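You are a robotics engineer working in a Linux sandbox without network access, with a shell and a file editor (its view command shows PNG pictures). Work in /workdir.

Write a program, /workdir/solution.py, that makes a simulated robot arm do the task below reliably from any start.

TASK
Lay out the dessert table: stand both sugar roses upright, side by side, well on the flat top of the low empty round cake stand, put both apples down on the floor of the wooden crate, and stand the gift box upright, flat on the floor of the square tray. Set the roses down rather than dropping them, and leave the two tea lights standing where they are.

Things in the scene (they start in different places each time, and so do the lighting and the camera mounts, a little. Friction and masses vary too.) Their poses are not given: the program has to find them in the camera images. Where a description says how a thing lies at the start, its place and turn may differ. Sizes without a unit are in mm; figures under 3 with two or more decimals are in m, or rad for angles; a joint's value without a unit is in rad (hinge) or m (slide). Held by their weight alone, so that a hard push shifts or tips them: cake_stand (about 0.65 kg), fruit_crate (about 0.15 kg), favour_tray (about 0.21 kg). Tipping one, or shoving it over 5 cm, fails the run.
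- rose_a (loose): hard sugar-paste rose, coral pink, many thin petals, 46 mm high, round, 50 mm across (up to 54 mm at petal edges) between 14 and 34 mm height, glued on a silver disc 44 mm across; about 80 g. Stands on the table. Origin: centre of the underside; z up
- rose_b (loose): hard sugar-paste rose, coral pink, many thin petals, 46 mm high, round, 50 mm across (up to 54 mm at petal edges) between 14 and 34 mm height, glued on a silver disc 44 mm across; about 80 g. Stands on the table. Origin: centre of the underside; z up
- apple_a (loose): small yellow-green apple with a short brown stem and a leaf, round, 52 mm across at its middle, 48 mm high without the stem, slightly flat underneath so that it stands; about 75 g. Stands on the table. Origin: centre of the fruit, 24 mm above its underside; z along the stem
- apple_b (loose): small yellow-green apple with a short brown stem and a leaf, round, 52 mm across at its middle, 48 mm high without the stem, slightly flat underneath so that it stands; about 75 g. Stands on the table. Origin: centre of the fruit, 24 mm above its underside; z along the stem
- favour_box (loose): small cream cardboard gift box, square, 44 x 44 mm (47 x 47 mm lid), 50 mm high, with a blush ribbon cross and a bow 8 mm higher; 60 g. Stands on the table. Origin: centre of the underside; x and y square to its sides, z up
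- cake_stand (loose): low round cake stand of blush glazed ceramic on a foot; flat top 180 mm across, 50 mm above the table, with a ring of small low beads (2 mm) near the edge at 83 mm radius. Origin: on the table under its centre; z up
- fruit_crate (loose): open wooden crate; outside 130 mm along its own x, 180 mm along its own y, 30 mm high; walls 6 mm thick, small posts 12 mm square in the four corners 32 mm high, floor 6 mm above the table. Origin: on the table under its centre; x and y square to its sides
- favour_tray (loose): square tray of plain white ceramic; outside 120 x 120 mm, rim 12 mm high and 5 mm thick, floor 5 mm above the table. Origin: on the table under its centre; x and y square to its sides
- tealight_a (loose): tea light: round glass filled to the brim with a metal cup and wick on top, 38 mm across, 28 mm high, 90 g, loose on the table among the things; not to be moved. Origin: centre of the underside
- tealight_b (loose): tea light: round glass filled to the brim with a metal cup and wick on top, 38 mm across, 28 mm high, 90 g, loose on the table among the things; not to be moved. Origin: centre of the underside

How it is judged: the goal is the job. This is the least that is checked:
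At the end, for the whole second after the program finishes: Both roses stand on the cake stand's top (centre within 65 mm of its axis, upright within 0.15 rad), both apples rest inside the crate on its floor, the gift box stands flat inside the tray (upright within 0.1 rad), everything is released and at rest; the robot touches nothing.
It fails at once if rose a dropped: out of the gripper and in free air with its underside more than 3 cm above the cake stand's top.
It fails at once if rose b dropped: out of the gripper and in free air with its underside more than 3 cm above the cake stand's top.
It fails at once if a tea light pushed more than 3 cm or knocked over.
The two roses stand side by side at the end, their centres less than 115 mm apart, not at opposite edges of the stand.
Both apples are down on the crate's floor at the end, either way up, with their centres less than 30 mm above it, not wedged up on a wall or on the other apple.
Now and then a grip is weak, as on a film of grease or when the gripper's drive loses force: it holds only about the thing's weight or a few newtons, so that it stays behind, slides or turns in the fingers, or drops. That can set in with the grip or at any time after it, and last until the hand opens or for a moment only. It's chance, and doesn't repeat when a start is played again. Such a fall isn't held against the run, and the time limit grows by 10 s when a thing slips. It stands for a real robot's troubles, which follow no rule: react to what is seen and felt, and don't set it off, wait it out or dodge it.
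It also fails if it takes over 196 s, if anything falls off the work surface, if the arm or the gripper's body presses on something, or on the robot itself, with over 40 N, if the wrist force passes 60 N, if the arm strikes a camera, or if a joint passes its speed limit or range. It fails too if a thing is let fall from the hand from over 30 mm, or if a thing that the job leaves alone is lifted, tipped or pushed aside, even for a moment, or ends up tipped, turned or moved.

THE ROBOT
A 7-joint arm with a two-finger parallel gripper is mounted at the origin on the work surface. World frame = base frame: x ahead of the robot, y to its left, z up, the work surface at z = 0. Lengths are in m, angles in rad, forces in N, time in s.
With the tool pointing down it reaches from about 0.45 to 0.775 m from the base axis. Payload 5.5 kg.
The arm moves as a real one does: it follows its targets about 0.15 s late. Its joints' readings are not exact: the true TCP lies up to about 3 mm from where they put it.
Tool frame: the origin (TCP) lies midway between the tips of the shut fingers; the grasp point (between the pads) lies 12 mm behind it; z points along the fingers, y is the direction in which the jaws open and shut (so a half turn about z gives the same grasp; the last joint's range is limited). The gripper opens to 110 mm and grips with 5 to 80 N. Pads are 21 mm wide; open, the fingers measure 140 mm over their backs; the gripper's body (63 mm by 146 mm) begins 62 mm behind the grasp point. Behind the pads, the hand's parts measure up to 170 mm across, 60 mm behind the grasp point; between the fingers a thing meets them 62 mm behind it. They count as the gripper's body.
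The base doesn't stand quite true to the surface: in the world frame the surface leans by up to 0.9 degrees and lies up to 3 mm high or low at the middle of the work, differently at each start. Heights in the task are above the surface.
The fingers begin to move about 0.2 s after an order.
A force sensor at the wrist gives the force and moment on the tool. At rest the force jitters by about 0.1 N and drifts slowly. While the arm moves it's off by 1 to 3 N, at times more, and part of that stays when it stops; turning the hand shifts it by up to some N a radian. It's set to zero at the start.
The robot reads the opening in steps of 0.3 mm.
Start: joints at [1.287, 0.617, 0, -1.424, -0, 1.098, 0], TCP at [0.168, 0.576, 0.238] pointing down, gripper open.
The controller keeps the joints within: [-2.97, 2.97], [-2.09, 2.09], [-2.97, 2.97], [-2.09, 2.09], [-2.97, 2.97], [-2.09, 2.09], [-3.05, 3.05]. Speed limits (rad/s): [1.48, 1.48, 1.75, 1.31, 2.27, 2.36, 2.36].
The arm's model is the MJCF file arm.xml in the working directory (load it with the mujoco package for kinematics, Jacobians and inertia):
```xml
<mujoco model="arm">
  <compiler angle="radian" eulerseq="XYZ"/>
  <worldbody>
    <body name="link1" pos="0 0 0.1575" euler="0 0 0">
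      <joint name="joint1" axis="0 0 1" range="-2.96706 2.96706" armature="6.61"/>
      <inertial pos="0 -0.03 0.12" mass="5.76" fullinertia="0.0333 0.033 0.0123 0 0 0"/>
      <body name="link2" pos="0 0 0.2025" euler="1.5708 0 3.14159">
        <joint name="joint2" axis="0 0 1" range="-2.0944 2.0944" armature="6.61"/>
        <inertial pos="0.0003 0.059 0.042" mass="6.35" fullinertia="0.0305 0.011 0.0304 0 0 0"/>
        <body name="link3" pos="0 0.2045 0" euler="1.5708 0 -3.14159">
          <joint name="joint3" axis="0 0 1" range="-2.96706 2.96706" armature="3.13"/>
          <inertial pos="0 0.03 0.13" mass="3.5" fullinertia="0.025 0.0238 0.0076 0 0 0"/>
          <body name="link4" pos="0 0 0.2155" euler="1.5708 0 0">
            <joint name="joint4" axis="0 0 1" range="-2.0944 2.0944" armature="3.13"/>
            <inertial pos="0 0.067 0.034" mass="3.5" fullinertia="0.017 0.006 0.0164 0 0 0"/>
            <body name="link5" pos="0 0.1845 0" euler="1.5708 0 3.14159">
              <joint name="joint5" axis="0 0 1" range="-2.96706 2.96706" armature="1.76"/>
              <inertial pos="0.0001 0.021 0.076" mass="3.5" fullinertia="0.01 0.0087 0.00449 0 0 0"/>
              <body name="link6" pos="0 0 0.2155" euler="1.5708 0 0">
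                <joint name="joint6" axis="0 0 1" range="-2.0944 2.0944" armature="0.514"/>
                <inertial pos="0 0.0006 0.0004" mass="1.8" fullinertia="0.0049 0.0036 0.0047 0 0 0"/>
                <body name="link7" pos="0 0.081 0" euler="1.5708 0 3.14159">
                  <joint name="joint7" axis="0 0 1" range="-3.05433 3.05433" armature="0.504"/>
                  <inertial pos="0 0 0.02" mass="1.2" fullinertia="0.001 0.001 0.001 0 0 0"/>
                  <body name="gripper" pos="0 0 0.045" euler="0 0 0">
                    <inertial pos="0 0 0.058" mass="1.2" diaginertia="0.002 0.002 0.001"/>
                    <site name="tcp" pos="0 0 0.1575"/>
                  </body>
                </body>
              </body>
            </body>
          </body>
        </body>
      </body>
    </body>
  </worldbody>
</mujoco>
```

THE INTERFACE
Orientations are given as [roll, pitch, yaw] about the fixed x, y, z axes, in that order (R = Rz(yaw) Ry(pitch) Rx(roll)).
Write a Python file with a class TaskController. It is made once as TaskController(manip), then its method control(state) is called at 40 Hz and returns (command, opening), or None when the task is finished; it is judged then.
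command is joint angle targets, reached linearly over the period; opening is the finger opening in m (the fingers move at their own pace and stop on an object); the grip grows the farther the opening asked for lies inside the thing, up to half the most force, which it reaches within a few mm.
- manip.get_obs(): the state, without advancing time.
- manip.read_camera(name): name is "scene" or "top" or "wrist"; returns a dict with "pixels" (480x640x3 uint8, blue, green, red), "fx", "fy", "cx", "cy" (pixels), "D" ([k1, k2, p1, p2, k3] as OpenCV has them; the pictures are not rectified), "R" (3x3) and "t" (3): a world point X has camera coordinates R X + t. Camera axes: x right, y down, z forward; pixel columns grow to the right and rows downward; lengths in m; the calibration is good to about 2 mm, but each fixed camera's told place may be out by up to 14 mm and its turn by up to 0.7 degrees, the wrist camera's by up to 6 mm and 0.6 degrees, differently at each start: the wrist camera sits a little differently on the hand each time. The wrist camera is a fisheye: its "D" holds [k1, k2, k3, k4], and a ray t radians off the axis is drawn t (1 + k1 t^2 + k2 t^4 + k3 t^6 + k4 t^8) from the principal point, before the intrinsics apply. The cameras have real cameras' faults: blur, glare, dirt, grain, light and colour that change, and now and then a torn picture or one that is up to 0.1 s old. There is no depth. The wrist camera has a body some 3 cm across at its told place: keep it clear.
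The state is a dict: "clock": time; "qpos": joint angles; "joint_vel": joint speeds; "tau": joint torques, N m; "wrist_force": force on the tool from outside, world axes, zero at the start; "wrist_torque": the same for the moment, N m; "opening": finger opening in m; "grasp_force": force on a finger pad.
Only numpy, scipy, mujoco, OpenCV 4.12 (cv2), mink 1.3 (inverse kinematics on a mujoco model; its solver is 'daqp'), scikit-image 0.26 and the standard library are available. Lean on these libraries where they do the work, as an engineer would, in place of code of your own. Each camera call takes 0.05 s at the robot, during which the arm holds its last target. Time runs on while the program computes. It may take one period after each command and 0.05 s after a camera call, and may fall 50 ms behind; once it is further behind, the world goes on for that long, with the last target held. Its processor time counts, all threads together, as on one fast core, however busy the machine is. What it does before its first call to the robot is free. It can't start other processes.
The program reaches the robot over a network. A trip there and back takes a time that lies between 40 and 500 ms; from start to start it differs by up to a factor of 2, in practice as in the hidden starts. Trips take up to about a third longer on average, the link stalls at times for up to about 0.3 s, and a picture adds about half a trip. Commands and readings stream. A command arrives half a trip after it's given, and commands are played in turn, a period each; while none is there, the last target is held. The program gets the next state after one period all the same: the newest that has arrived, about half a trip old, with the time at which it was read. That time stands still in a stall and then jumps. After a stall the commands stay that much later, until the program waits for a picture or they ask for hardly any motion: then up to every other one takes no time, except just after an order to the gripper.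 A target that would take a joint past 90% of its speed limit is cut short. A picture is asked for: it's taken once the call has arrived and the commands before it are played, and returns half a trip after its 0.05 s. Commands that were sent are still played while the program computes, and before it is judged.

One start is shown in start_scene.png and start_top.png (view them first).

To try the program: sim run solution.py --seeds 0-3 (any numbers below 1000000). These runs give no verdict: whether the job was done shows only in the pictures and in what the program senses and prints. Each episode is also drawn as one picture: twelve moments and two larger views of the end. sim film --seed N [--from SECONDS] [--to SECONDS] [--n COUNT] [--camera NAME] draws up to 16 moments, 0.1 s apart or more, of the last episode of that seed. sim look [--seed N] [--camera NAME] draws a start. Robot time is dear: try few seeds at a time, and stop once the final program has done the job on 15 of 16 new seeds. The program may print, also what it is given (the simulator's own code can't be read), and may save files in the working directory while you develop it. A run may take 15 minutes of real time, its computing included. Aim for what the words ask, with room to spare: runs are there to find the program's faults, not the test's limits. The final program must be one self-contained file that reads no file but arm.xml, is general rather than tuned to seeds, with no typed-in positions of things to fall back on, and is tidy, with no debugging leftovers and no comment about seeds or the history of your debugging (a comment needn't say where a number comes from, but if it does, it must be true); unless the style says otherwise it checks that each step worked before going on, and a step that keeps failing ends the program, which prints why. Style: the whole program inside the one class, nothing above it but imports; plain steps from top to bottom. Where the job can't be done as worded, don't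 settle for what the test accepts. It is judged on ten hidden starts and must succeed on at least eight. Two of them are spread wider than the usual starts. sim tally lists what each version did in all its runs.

View /workdir/start_scene.png

View /workdir/start_top.png

```bash
cd /workdir; ls -la; sim --help; sim run --help; sim look --help; sim film --help; nproc; python -V
```

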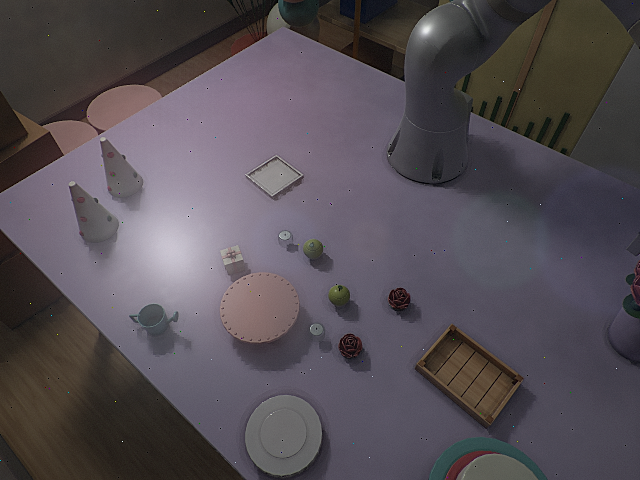

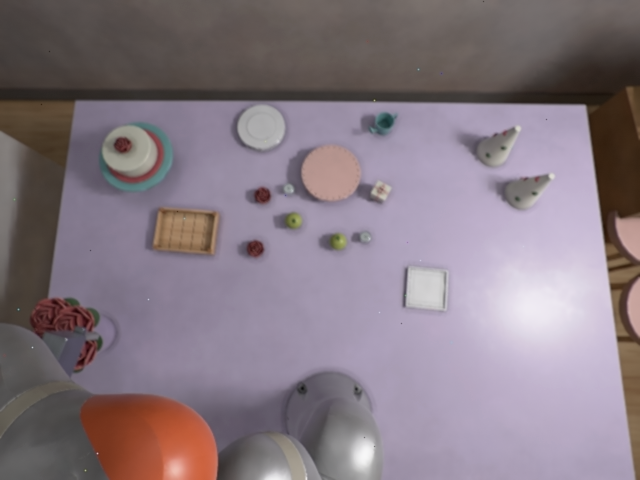

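```text
total 700
drwxr-xr-x  3 agent agent   4096 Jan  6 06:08 .
drwxr-xr-x 23 root  root    4096 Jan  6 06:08 ..
-rw-r--r--  1 agent agent   2241 Jan  1  1970 arm.xml
drwxr-xr-x  2 agent agent   4096 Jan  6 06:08 pics
-rw-r--r--  1 agent agent 440313 Jan  1  1970 start_scene.png
-rw-r--r--  1 agent agent 255096 Jan  1  1970 start_top.png
usage: sim [-h] {run,look,film,tally} ...

positional arguments:
  {run,look,film,tally}

options:
  -h, --help            show this help message and exit
usage: sim run [-h] [--seeds SEEDS] [--film] program

positional arguments:
  program

options:
  -h, --help     show this help message and exit
  --seeds SEEDS
  --film
usage: sim look [-h] [--seed SEED] [--camera CAMERA]

options:
  -h, --help       show this help message and exit
  --seed SEED
  --camera CAMERA
usage: sim film [-h] [--seed SEED] [--from START] [--to STOP] [--n N]
                [--camera CAMERA]

options:
  -h, --help       show this help message and exit
  --seed SEED
  --from START
  --to STOP
  --n N
  --camera CAMERA
4
Python 3.13.15
```

```bash
cd /workdir; ls pics; for s in 1 2 3; do time sim look --seed $s; done; sim look --seed 1 --camera wrist; ls pics; sim tally
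```

```text
picture: /workdir/pics/look_1.png
picture: /workdir/pics/look_2.png
picture: /workdir/pics/look_3.png
picture: /workdir/pics/look_4.png
look_1.png
look_2.png
look_3.png
look_4.png
no runs yet

real	0m8.219s
user	0m0.060s
sys	0m0.007s

real	0m7.091s
user	0m0.063s
sys	0m0.013s

real	0m6.695s
user	0m0.067s
sys	0m0.026s
```

View /workdir/pics/look_1.png

View /workdir/pics/look_2.png

View /workdir/pics/look_3.png

View /workdir/pics/look_4.png

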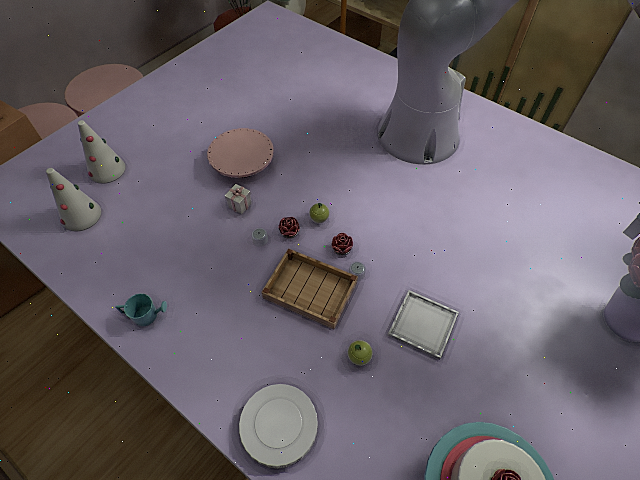

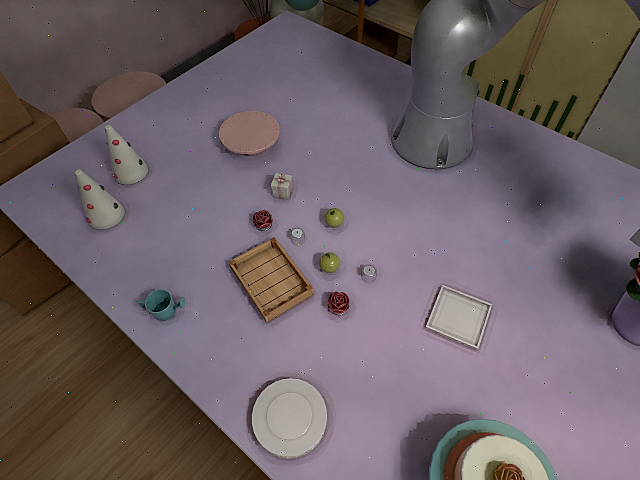

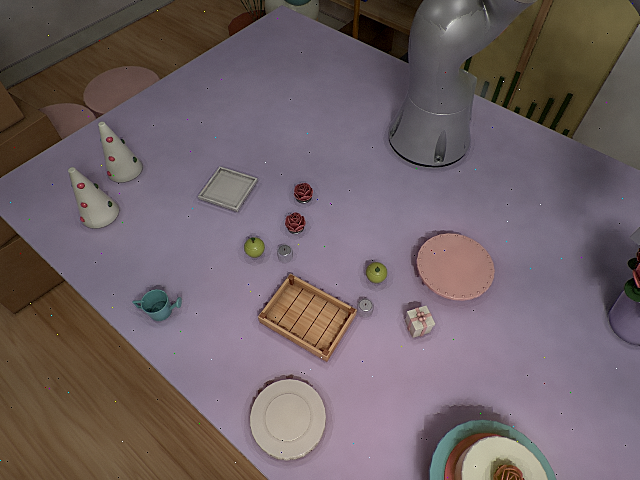

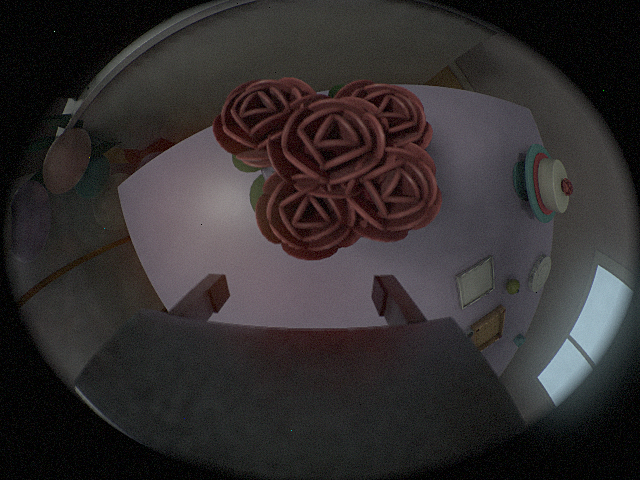

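```bash
mkdir -p /workdir/dev/data; cd /workdir; cat > dev/probe.py <<'EOF'
import numpy as np, mujoco, cv2, pickle, time, os
from scipy.spatial.transform import Rotation as Rot
class TaskController:
    def __init__(s, manip):
        s.manip=manip; s.m=mujoco.MjModel.from_xml_path('arm.xml'); s.d=mujoco.MjData(s.m)
        s.g=s.run(); s.rec=[]; s.log=[]; s.op=0.11
    def fk(s,q):
        s.d.qpos[:]=q; mujoco.mj_kinematics(s.m,s.d); mujoco.mj_comPos(s.m,s.d)
        return s.d.site_xpos[0].copy(), s.d.site_xmat[0].reshape(3,3).copy()
    def ik(s,p,yaw,q):
        R=Rot.from_euler('xyz',[np.pi,0,yaw]).as_matrix(); q=q.copy(); J=np.zeros((6,7)); idx=[0,1,3,4,5,6]
        for i in range(50):
            pp,RR=s.fk(q); e=np.r_[p-pp,Rot.from_matrix(R@RR.T).as_rotvec()]
            if np.abs(e).max()<1e-6: break
            mujoco.mj_jacSite(s.m,s.d,J[:3],J[3:],0); A=J[:,idx]
            dq=A.T@np.linalg.solve(A@A.T+1e-5*np.eye(6),e); q[idx]+=dq*min(1,0.3/np.abs(dq).max())
        return q
    def control(s,st):
        s.st=st
        if not hasattr(s,'q'): s.q=np.array(st['qpos'])
        s.log.append((dict(st),s.q.copy(),s.op))
        try: next(s.g)
        except StopIteration:
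            pickle.dump((s.rec,s.log),open('/workdir/dev/data/p_%d.pkl'%time.time_ns(),'wb')); return None
        return s.q,s.op
    def move(s,p,yaw):
        q0=s.q.copy(); q1=s.ik(np.array(p),yaw,q0); n=int(40*max(0.8,np.abs(q1-q0).max()/0.55))
        for i in range(1,n+1):
            u=i/n; s.q=q0+(q1-q0)*u**3*(10-15*u+6*u*u); yield
        for i in range(14): yield
    def snap(s,*names):
        for n in names:
            t=s.st['clock']; c=s.manip.read_camera(n); st=s.manip.get_obs(); s.rec.append((n,c,st,s.q.copy()))
            p,R=s.fk(s.q)
            print(n,round(t,3),round(st['clock'],3),'pos',(-c['R'].T@c['t']).round(3), (R.T@(-c['R'].T@c['t']-p)).round(4) if n=='wrist' else '')
    def run(s):
        s.snap('scene','top','wrist')
        p,R=s.fk(s.q); print(p,R, Rot.from_matrix(R).as_euler('xyz'))
        y0=Rot.from_matrix(R).as_euler('xyz')[2]
        yield from s.move(p+[0,0,0.08],y0)
        s.snap('scene','top')
        for a,r,z in ((0.5,0.52,0.25),(0,0.55,0.25),(-0.5,0.52,0.25),(-0.15,0.58,0.13),(0.15,0.58,0.13)):
            yield from s.move([r*np.cos(a),r*np.sin(a),z],y0-1.287+a)
            s.snap('wrist')
        s.snap('top','scene')
        s.op=0.0
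        for i in range(60): yield
        s.snap('wrist')
EOF
time sim run dev/probe.py --seeds 0-1; ls dev/data pics
```

```text
seed 0: ran (13.47 s)
  peaks (forces smoothed over 0.04 s; joint_speed as a share of its limit): {'wrist_N': 4.42, 'joint_speed': 0.67}
  printed:
    scene 0.0 0.158 pos [0.979 0.419 0.993] 
    top 0.0 0.375 pos [ 2.810e-01 -1.000e-03  1.171e+00] 
    wrist 0.0 0.6 pos [0.201 0.645 0.375] [-0.0759 -0.0126 -0.1372]
    [0.16800526 0.57604532 0.23751814] [[-2.80028323e-01 -9.59991637e-01  4.42017965e-04]
     [-9.59990299e-01  2.80028670e-01  1.60316810e-03]
     [-1.66280568e-03  2.45995172e-05 -9.99998617e-01]] [ 3.14156805e+00  1.66280644e-03 -1.85462034e+00]
    scene 1.758 1.983 pos [0.979 0.419 0.993] 
    top 1.758 2.183 pos [ 2.810e-01 -1.000e-03  1.171e+00] 
    wrist 3.967 4.217 pos [0.529 0.275 0.387] [-0.0759 -0.0125 -0.1373]
    wrist 5.467 5.683 pos [ 0.626 -0.012  0.387] [-0.0759 -0.0124 -0.1372]
    wrist 6.933 7.158 pos [ 0.517 -0.297  0.387] [-0.0759 -0.0124 -0.1372]
    wrist 8.308 8.55 pos [ 0.647 -0.111  0.267] [-0.0759 -0.0127 -0.1373]
    wrist 9.692 9.942 pos [0.65  0.085 0.267] [-0.0759 -0.0127 -0.1372]
    top 9.692 10.15 pos [ 2.810e-01 -1.000e-03  1.171e+00] 
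    scene 9.692 10.375 pos [0.979 0.419 0.993] 
    wrist 11.867 12.108 pos [0.65  0.086 0.267] [-0.0759 -0.0126 -0.1372]
seed 1: ran (12.86 s)
  peaks (forces smoothed over 0.04 s; joint_speed as a share of its limit): {'wrist_N': 4.4, 'joint_speed': 0.68}
  printed:
    scene 0.0 0.125 pos [0.996 0.409 0.935] 
    top 0.0 0.283 pos [0.268 0.024 1.186] 
    wrist 0.0 0.467 pos [0.201 0.645 0.375] [-0.0759 -0.0126 -0.1373]
    [0.16799867 0.57601311 0.23749571] [[-2.79987554e-01 -9.60003536e-01  4.23615622e-04]
     [-9.60002378e-01  2.79987875e-01  1.49106993e-03]
     [-1.55003964e-03  1.08090192e-05 -9.99998799e-01]] [ 3.14158184e+00  1.55004027e-03 -1.85457782e+00]
    scene 1.608 1.8 pos [0.996 0.409 0.935] 
    top 1.608 1.958 pos [0.268 0.024 1.186] 
    wrist 3.742 3.933 pos [0.529 0.275 0.387] [-0.0759 -0.0125 -0.1373]
    wrist 5.175 5.367 pos [ 0.626 -0.012  0.387] [-0.0759 -0.0124 -0.1372]
    wrist 6.617 6.808 pos [ 0.517 -0.297  0.387] [-0.0759 -0.0124 -0.1372]
    wrist 7.95 8.142 pos [ 0.647 -0.111  0.267] [-0.0759 -0.0127 -0.1373]
    wrist 9.292 9.467 pos [0.65  0.085 0.267] [-0.0759 -0.0127 -0.1372]
    top 9.292 9.658 pos [0.268 0.024 1.186] 
    scene 9.292 9.842 pos [0.996 0.409 0.935] 
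    wrist 11.333 11.508 pos [0.65  0.086 0.267] [-0.0759 -0.0126 -0.1372]
seed 0 drawn, picture: /workdir/pics/film_2_0.png
seed 1 drawn, picture: /workdir/pics/film_2_1.png
2 run
dev/data:
p_1799215873939363658.pkl
p_1799215878509755409.pkl

pics:
film_2_0.png
film_2_1.png
look_1.png
look_2.png
look_3.png
look_4.png

real	1m31.384s
user	0m0.065s
sys	0m0.015s
```

```bash
cd /workdir; cat > dev/v.py <<'EOF'
import pickle,glob,cv2,numpy as np
np.set_printoptions(precision=4,suppress=True,linewidth=150)
for k,f in enumerate(sorted(glob.glob('dev/data/p_*.pkl'))):
    rec,log=pickle.load(open(f,'rb'))
    for n,c,st,q in rec[:3]: print(n,{a:b for a,b in c.items() if a!='pixels'})
    ims=[r[1]['pixels'] for r in rec]
    cv2.imwrite(f'dev/m{k}.png',np.vstack([np.hstack([ims[i] for i in row]) for row in ((3,4,5),(6,7,8),(9,10,12))]))
    for st,q,op in log[-62:-10:3]: print(round(st['clock'],3),op,st['opening'],st['grasp_force'],np.array(st['wrist_force']),np.array(st['qpos'])-q)
EOF
python dev/v.py
```

View /workdir/dev/m0.png

View /workdir/dev/m1.png

View /workdir/pics/film_2_0.png

```text
scene {'fx': 460.74666666666667, 'fy': 460.88666666666666, 'cx': 322.03999999999996, 'cy': 240.0533333333333, 'D': array([0., 0., 0., 0., 0.]), 'R': array([[-0.6222,  0.7827,  0.0144],
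       [ 0.6402,  0.5193, -0.5661],
       [-0.4505, -0.343 , -0.8242]]), 't': array([ 0.2868, -0.3209,  1.3597])}
top {'fx': 392.58, 'fy': 392.03, 'cx': 317.79, 'cy': 239.69, 'D': array([-0.0553,  0.0612, -0.0003,  0.0012, -0.0208]), 'R': array([[-0.0403, -0.9991, -0.0134],
       [-0.9792,  0.0421, -0.1983],
       [ 0.1987,  0.0051, -0.98  ]]), 't': array([0.0504, 0.497 , 1.1092])}
wrist {'fx': 217.0933333333333, 'fy': 193.2133333333333, 'cx': 319.81333333333333, 'cy': 244.66, 'D': array([-0.0148, -0.0311,  0.0097, -0.001 ]), 'R': array([[ 0.9603, -0.2791, -0.0001],
       [-0.2666, -0.9176,  0.2949],
       [-0.0824, -0.2832, -0.9555]]), 't': array([-0.0132,  0.5351,  0.5575])}
9.267 0.11 0.11003999999999999 0.0 [-3.2669  0.1461  0.0199] [-0.0009  0.      0.0001 -0.     -0.     -0.     -0.    ]
9.892 0.0 0.11003999999999999 0.0 [-3.151  -0.2132  0.0972] [ 0.  0.  0. -0. -0.  0. -0.]
9.958 0.0 0.11003999999999999 0.0 [-3.2618 -0.1978  0.1346] [ 0.      0.0001 -0.      0.      0.      0.     -0.    ]
10.042 0.0 0.11003999999999999 0.0 [-3.2051 -0.2419  0.0553] [-0.  0.  0.  0. -0. -0. -0.]
10.117 0.0 0.11003999999999999 0.0 [-3.2647 -0.2028 -0.0038] [-0.  0. -0.  0. -0. -0. -0.]
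10.192 0.0 0.09576 0.0 [-3.2519 -0.0954  0.0154] [ 0. -0. -0. -0. -0. -0.  0.]
10.267 0.0 0.06776 0.0 [-3.1978 -0.1361  0.0067] [ 0.  0.  0. -0. -0.  0.  0.]
10.333 0.0 0.0406 0.0 [-3.2481 -0.1597  0.0189] [-0. -0.  0. -0. -0. -0. -0.]
10.408 0.0 0.01176 0.0 [-3.2401 -0.1215  0.1002] [-0. -0. -0.  0. -0.  0. -0.]
10.483 0.0 0.0025199999999999997 0.0 [-3.2657 -0.174   0.1053] [-0.  0.  0.  0. -0.  0.  0.]
10.558 0.0 0.00056 0.0 [-3.22   -0.2017  0.0311] [-0.  0.  0.  0.  0.  0. -0.]
10.642 0.0 0.00056 0.0 [-3.216 -0.24   0.073] [-0.  0. -0.  0.  0.  0.  0.]
10.708 0.0 0.00056 0.0 [-3.1906 -0.1425  0.0641] [ 0. -0. -0.  0.  0. -0.  0.]
10.792 0.0 0.00056 0.0 [-3.2088 -0.2024  0.1146] [0. 0. 0. 0. 0. 0. 0.]
10.867 0.0 0.00056 0.0 [-3.2934 -0.1755  0.0215] [ 0.  0. -0.  0. -0.  0. -0.]
10.942 0.0 0.00056 0.0 [-3.239  -0.1866  0.1521] [ 0. -0. -0.  0. -0.  0. -0.]
11.008 0.0 0.00056 0.0 [-3.2677 -0.2075  0.0487] [-0.  0. -0. -0. -0. -0. -0.]
11.092 0.0 0.00056 0.0 [-3.2294 -0.2543  0.0877] [ 0.  0. -0. -0. -0. -0.  0.]
scene {'fx': 460.74666666666667, 'fy': 460.88666666666666, 'cx': 322.03999999999996, 'cy': 240.0533333333333, 'D': array([0., 0., 0., 0., 0.]), 'R': array([[-0.6504,  0.7593,  0.0201],
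       [ 0.6249,  0.55  , -0.5541],
       [-0.4318, -0.3478, -0.8322]]), 't': array([ 0.2988, -0.2915,  1.395 ])}
top {'fx': 392.58, 'fy': 392.03, 'cx': 317.79, 'cy': 239.69, 'D': array([-0.0553,  0.0612, -0.0003,  0.0012, -0.0208]), 'R': array([[-0.0315, -0.9994, -0.0111],
       [-0.9789,  0.0331, -0.2018],
       [ 0.2021,  0.0045, -0.9794]]), 't': array([0.0212, 0.5117, 1.0904])}
wrist {'fx': 217.0933333333333, 'fy': 193.2133333333333, 'cx': 319.81333333333333, 'cy': 244.66, 'D': array([-0.0148, -0.0311,  0.0097, -0.001 ]), 'R': array([[ 0.9603, -0.2791, -0.0001],
       [-0.2666, -0.9176,  0.2949],
       [-0.0824, -0.2832, -0.9555]]), 't': array([-0.0132,  0.5351,  0.5575])}
9.683 0.11 0.11003999999999999 0.0 [ 3.7425 -3.4536  0.1774] [-0.0013  0.      0.0001  0.     -0.      0.     -0.    ]
10.433 0.0 0.11003999999999999 0.0 [ 3.6103 -3.7611  0.0072] [ 0. -0. -0.  0. -0.  0.  0.]
10.5 0.0 0.11003999999999999 0.0 [ 3.6051 -3.674   0.1026] [-0.  0.  0.  0.  0. -0. -0.]
10.567 0.0 0.11003999999999999 0.0 [ 3.5327 -3.7679  0.0647] [-0. -0. -0. -0.  0. -0.  0.]
10.65 0.0 0.11003999999999999 0.0 [ 3.6109 -3.6915  0.0728] [-0. -0. -0.  0. -0. -0. -0.]
10.725 0.0 0.10695999999999999 0.0 [ 3.5286 -3.7753  0.0124] [ 0. -0. -0.  0. -0. -0. -0.]
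10.783 0.0 0.09015999999999999 0.0 [ 3.5635 -3.7893  0.0654] [-0.  0. -0.  0.  0. -0. -0.]
10.883 0.0 0.05096 0.0 [ 3.5786 -3.7059  0.1369] [ 0. -0.  0. -0. -0.  0. -0.]
10.942 0.0 0.0266 0.0 [ 3.6201 -3.7462  0.0944] [-0. -0.  0.  0.  0.  0. -0.]
11.025 0.0 0.0047599999999999995 0.0 [ 3.5516 -3.6713  0.0793] [ 0. -0. -0. -0.  0.  0. -0.]
11.108 0.0 0.0008399999999999999 0.0 [ 3.52   -3.6861  0.0392] [ 0.  0.  0.  0. -0.  0.  0.]
11.183 0.0 0.00056 0.0 [ 3.6048 -3.7015  0.0395] [ 0.  0. -0.  0. -0. -0. -0.]
11.258 0.0 0.00056 0.0 [ 3.5494 -3.7782  0.0817] [-0. -0. -0. -0.  0. -0.  0.]
11.333 0.0 0.00056 0.0 [ 3.55   -3.7123  0.0459] [ 0.  0.  0. -0. -0.  0. -0.]
11.4 0.0 0.00056 0.0 [ 3.5406 -3.7401  0.1325] [-0.  0.  0. -0. -0. -0. -0.]
11.483 0.0 0.00056 0.0 [ 3.5665 -3.6607 -0.0091] [-0. -0. -0.  0.  0. -0. -0.]
11.558 0.0 0.00056 0.0 [ 3.5559 -3.7393  0.1204] [ 0. -0.  0.  0.  0.  0. -0.]
11.633 0.0 0.00056 0.0 [ 3.5204 -3.7315  0.1499] [ 0. -0. -0.  0.  0. -0.  0.]
```

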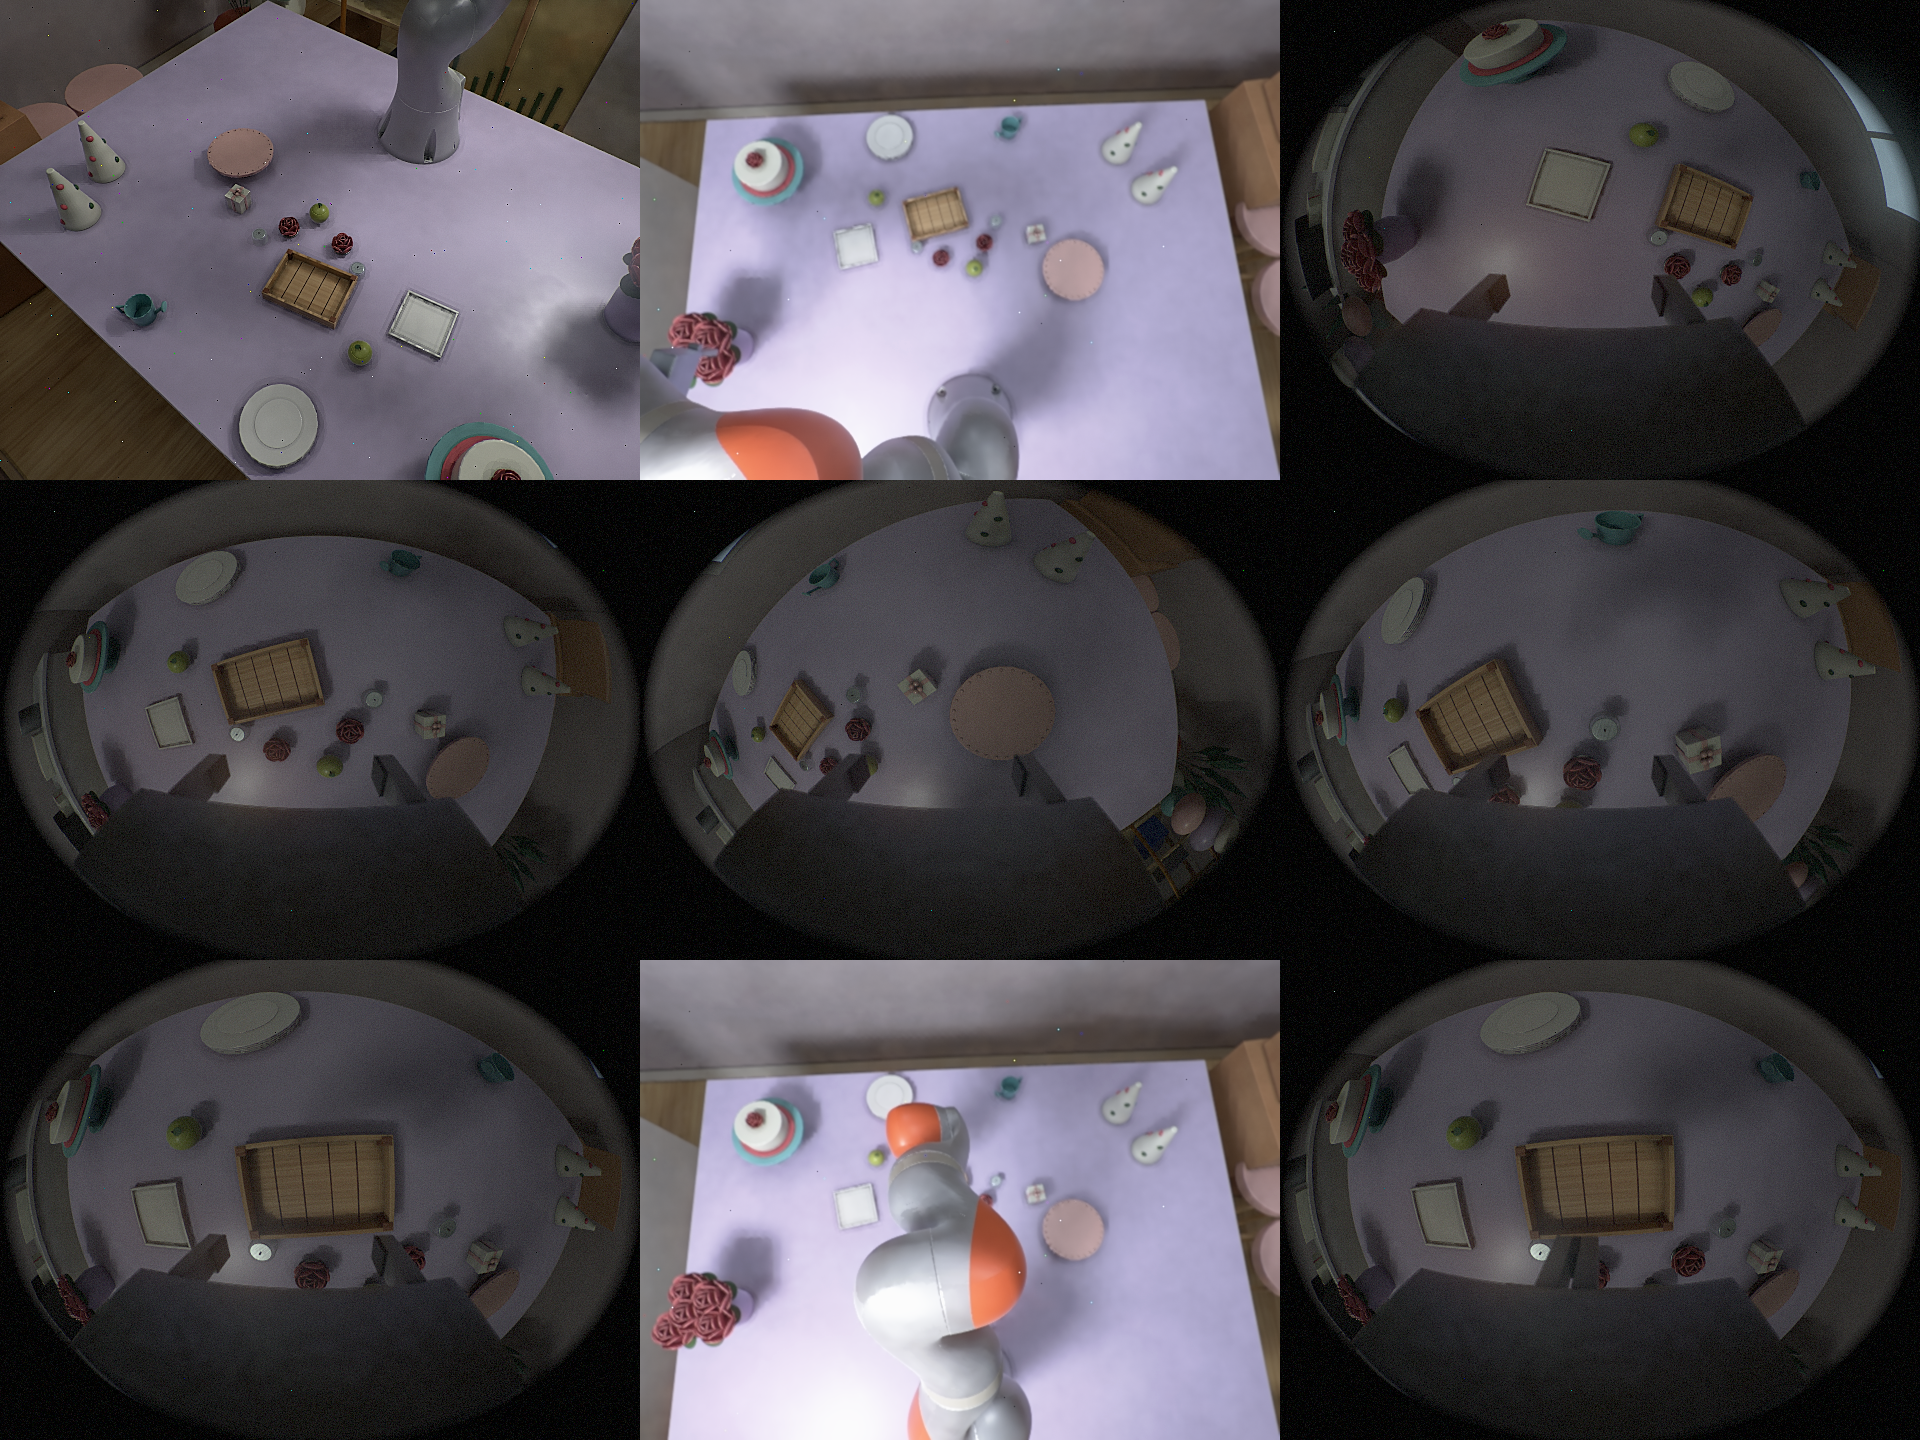

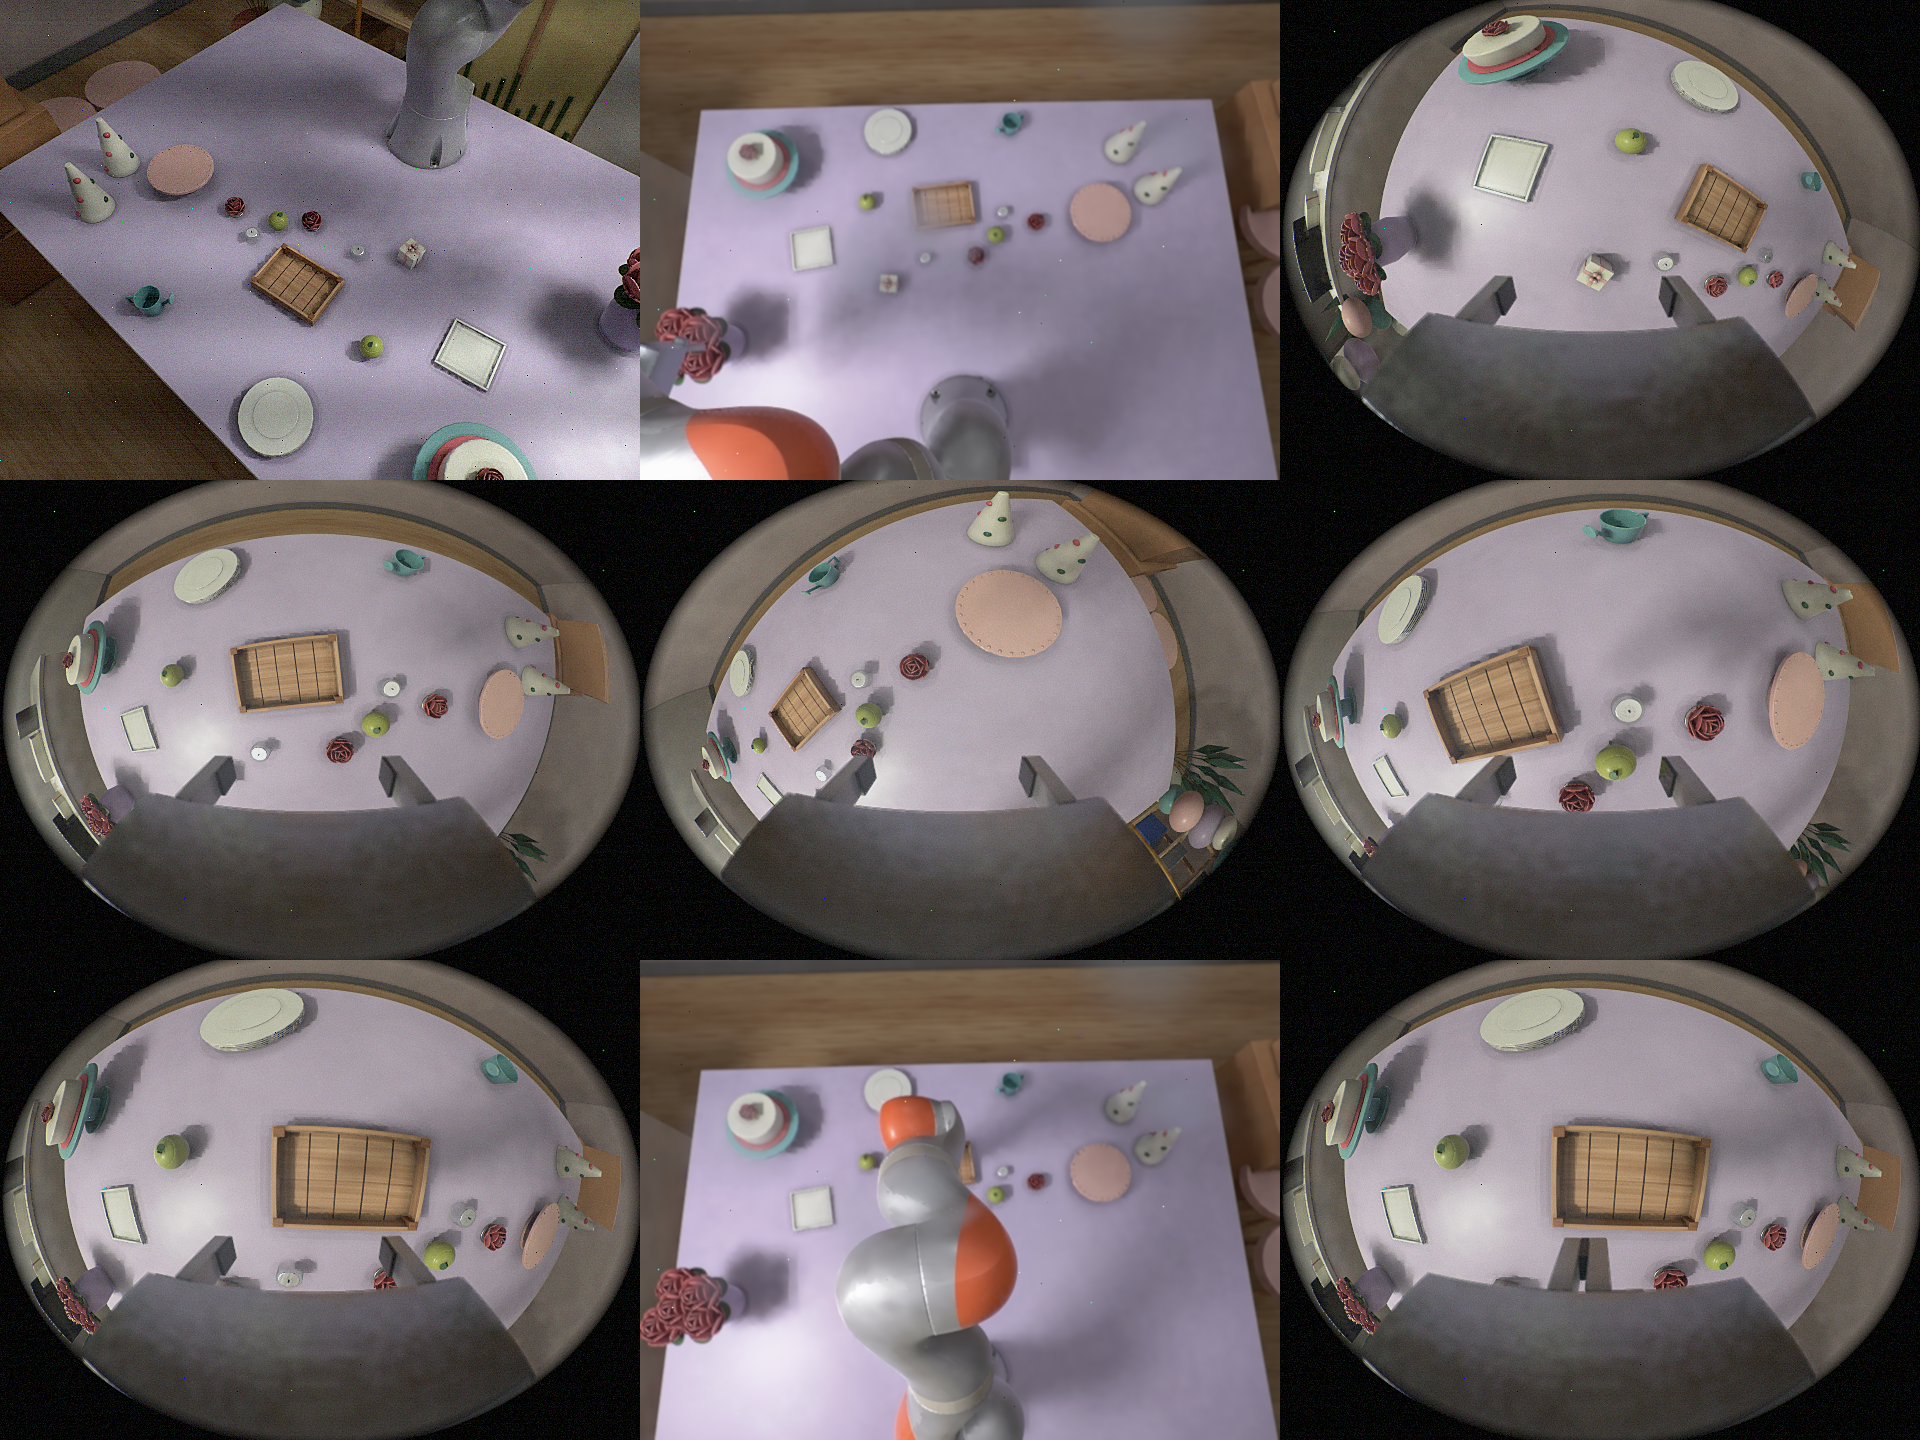

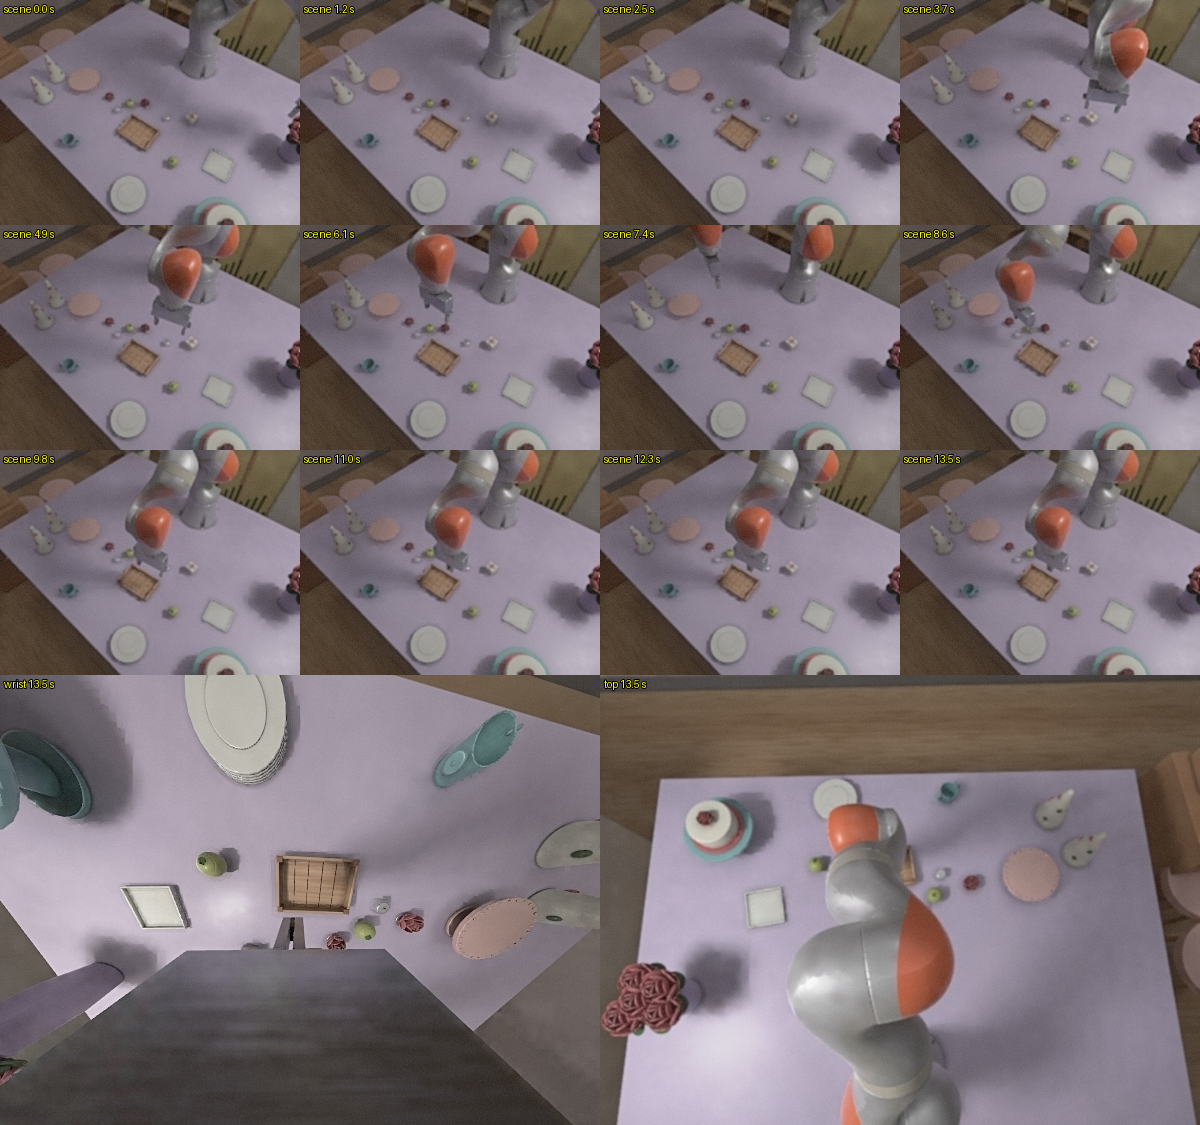

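```bash
cd /workdir; cat > dev/c.py <<'EOF'
import pickle,glob,cv2,numpy as np
rows=[]
for k,f in enumerate(sorted(glob.glob('dev/data/p_*.pkl'))):
    rec,log=pickle.load(open(f,'rb'))
    for i in (6,8):
        im=cv2.GaussianBlur(rec[i][1]['pixels'].astype(np.float32),(0,0),0.8)
        L=np.log(im+4)
        F=np.dstack([L[...,2]-L[...,1],L[...,0]-L[...,1],L[...,1]])
        med=np.median(F[100:280,150:500].reshape(-1,3),0); print(med, np.exp(med[2]))
        F-=med
        g=lambda a,s: cv2.applyColorMap(np.clip(128+a*128/s,0,255).astype(np.uint8),cv2.COLORMAP_TURBO)
        rows.append(np.hstack([x[40:340,60:580] for x in (np.clip(im*150/np.exp(med[2]),0,255).astype(np.uint8),g(F[...,0],.4),g(F[...,1],.4),g(F[...,2],.7))]))
cv2.imwrite('dev/c.png',np.vstack(rows))
EOF
python dev/c.py; for s in 4 5 6 7 8 9 10 11 12; do sim look --seed $s --camera top; done; python -c "
import cv2,numpy as np,glob,os
fs=sorted(glob.glob('pics/look_*.png'),key=os.path.getmtime)[-9:]
I=[cv2.imread(f)[60:400] for f in fs]
cv2.imwrite('dev/looks.png',np.vstack([np.hstack(I[i:i+3]) for i in (0,3,6)]))"
```

View /workdir/dev/c.png

View /workdir/dev/looks.png

```text
[0.03961062 0.08297729 4.293693  ] 73.23644
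[0.03268981 0.0862112  4.276295  ] 71.973305
[0.0614953  0.05182457 5.057181  ] 157.14687
[0.06524968 0.05364585 5.030419  ] 152.99709
picture: /workdir/pics/look_5.png
picture: /workdir/pics/look_6.png
picture: /workdir/pics/look_7.png
picture: /workdir/pics/look_8.png
picture: /workdir/pics/look_9.png
picture: /workdir/pics/look_10.png
picture: /workdir/pics/look_11.png
picture: /workdir/pics/look_12.png
picture: /workdir/pics/look_13.png
```

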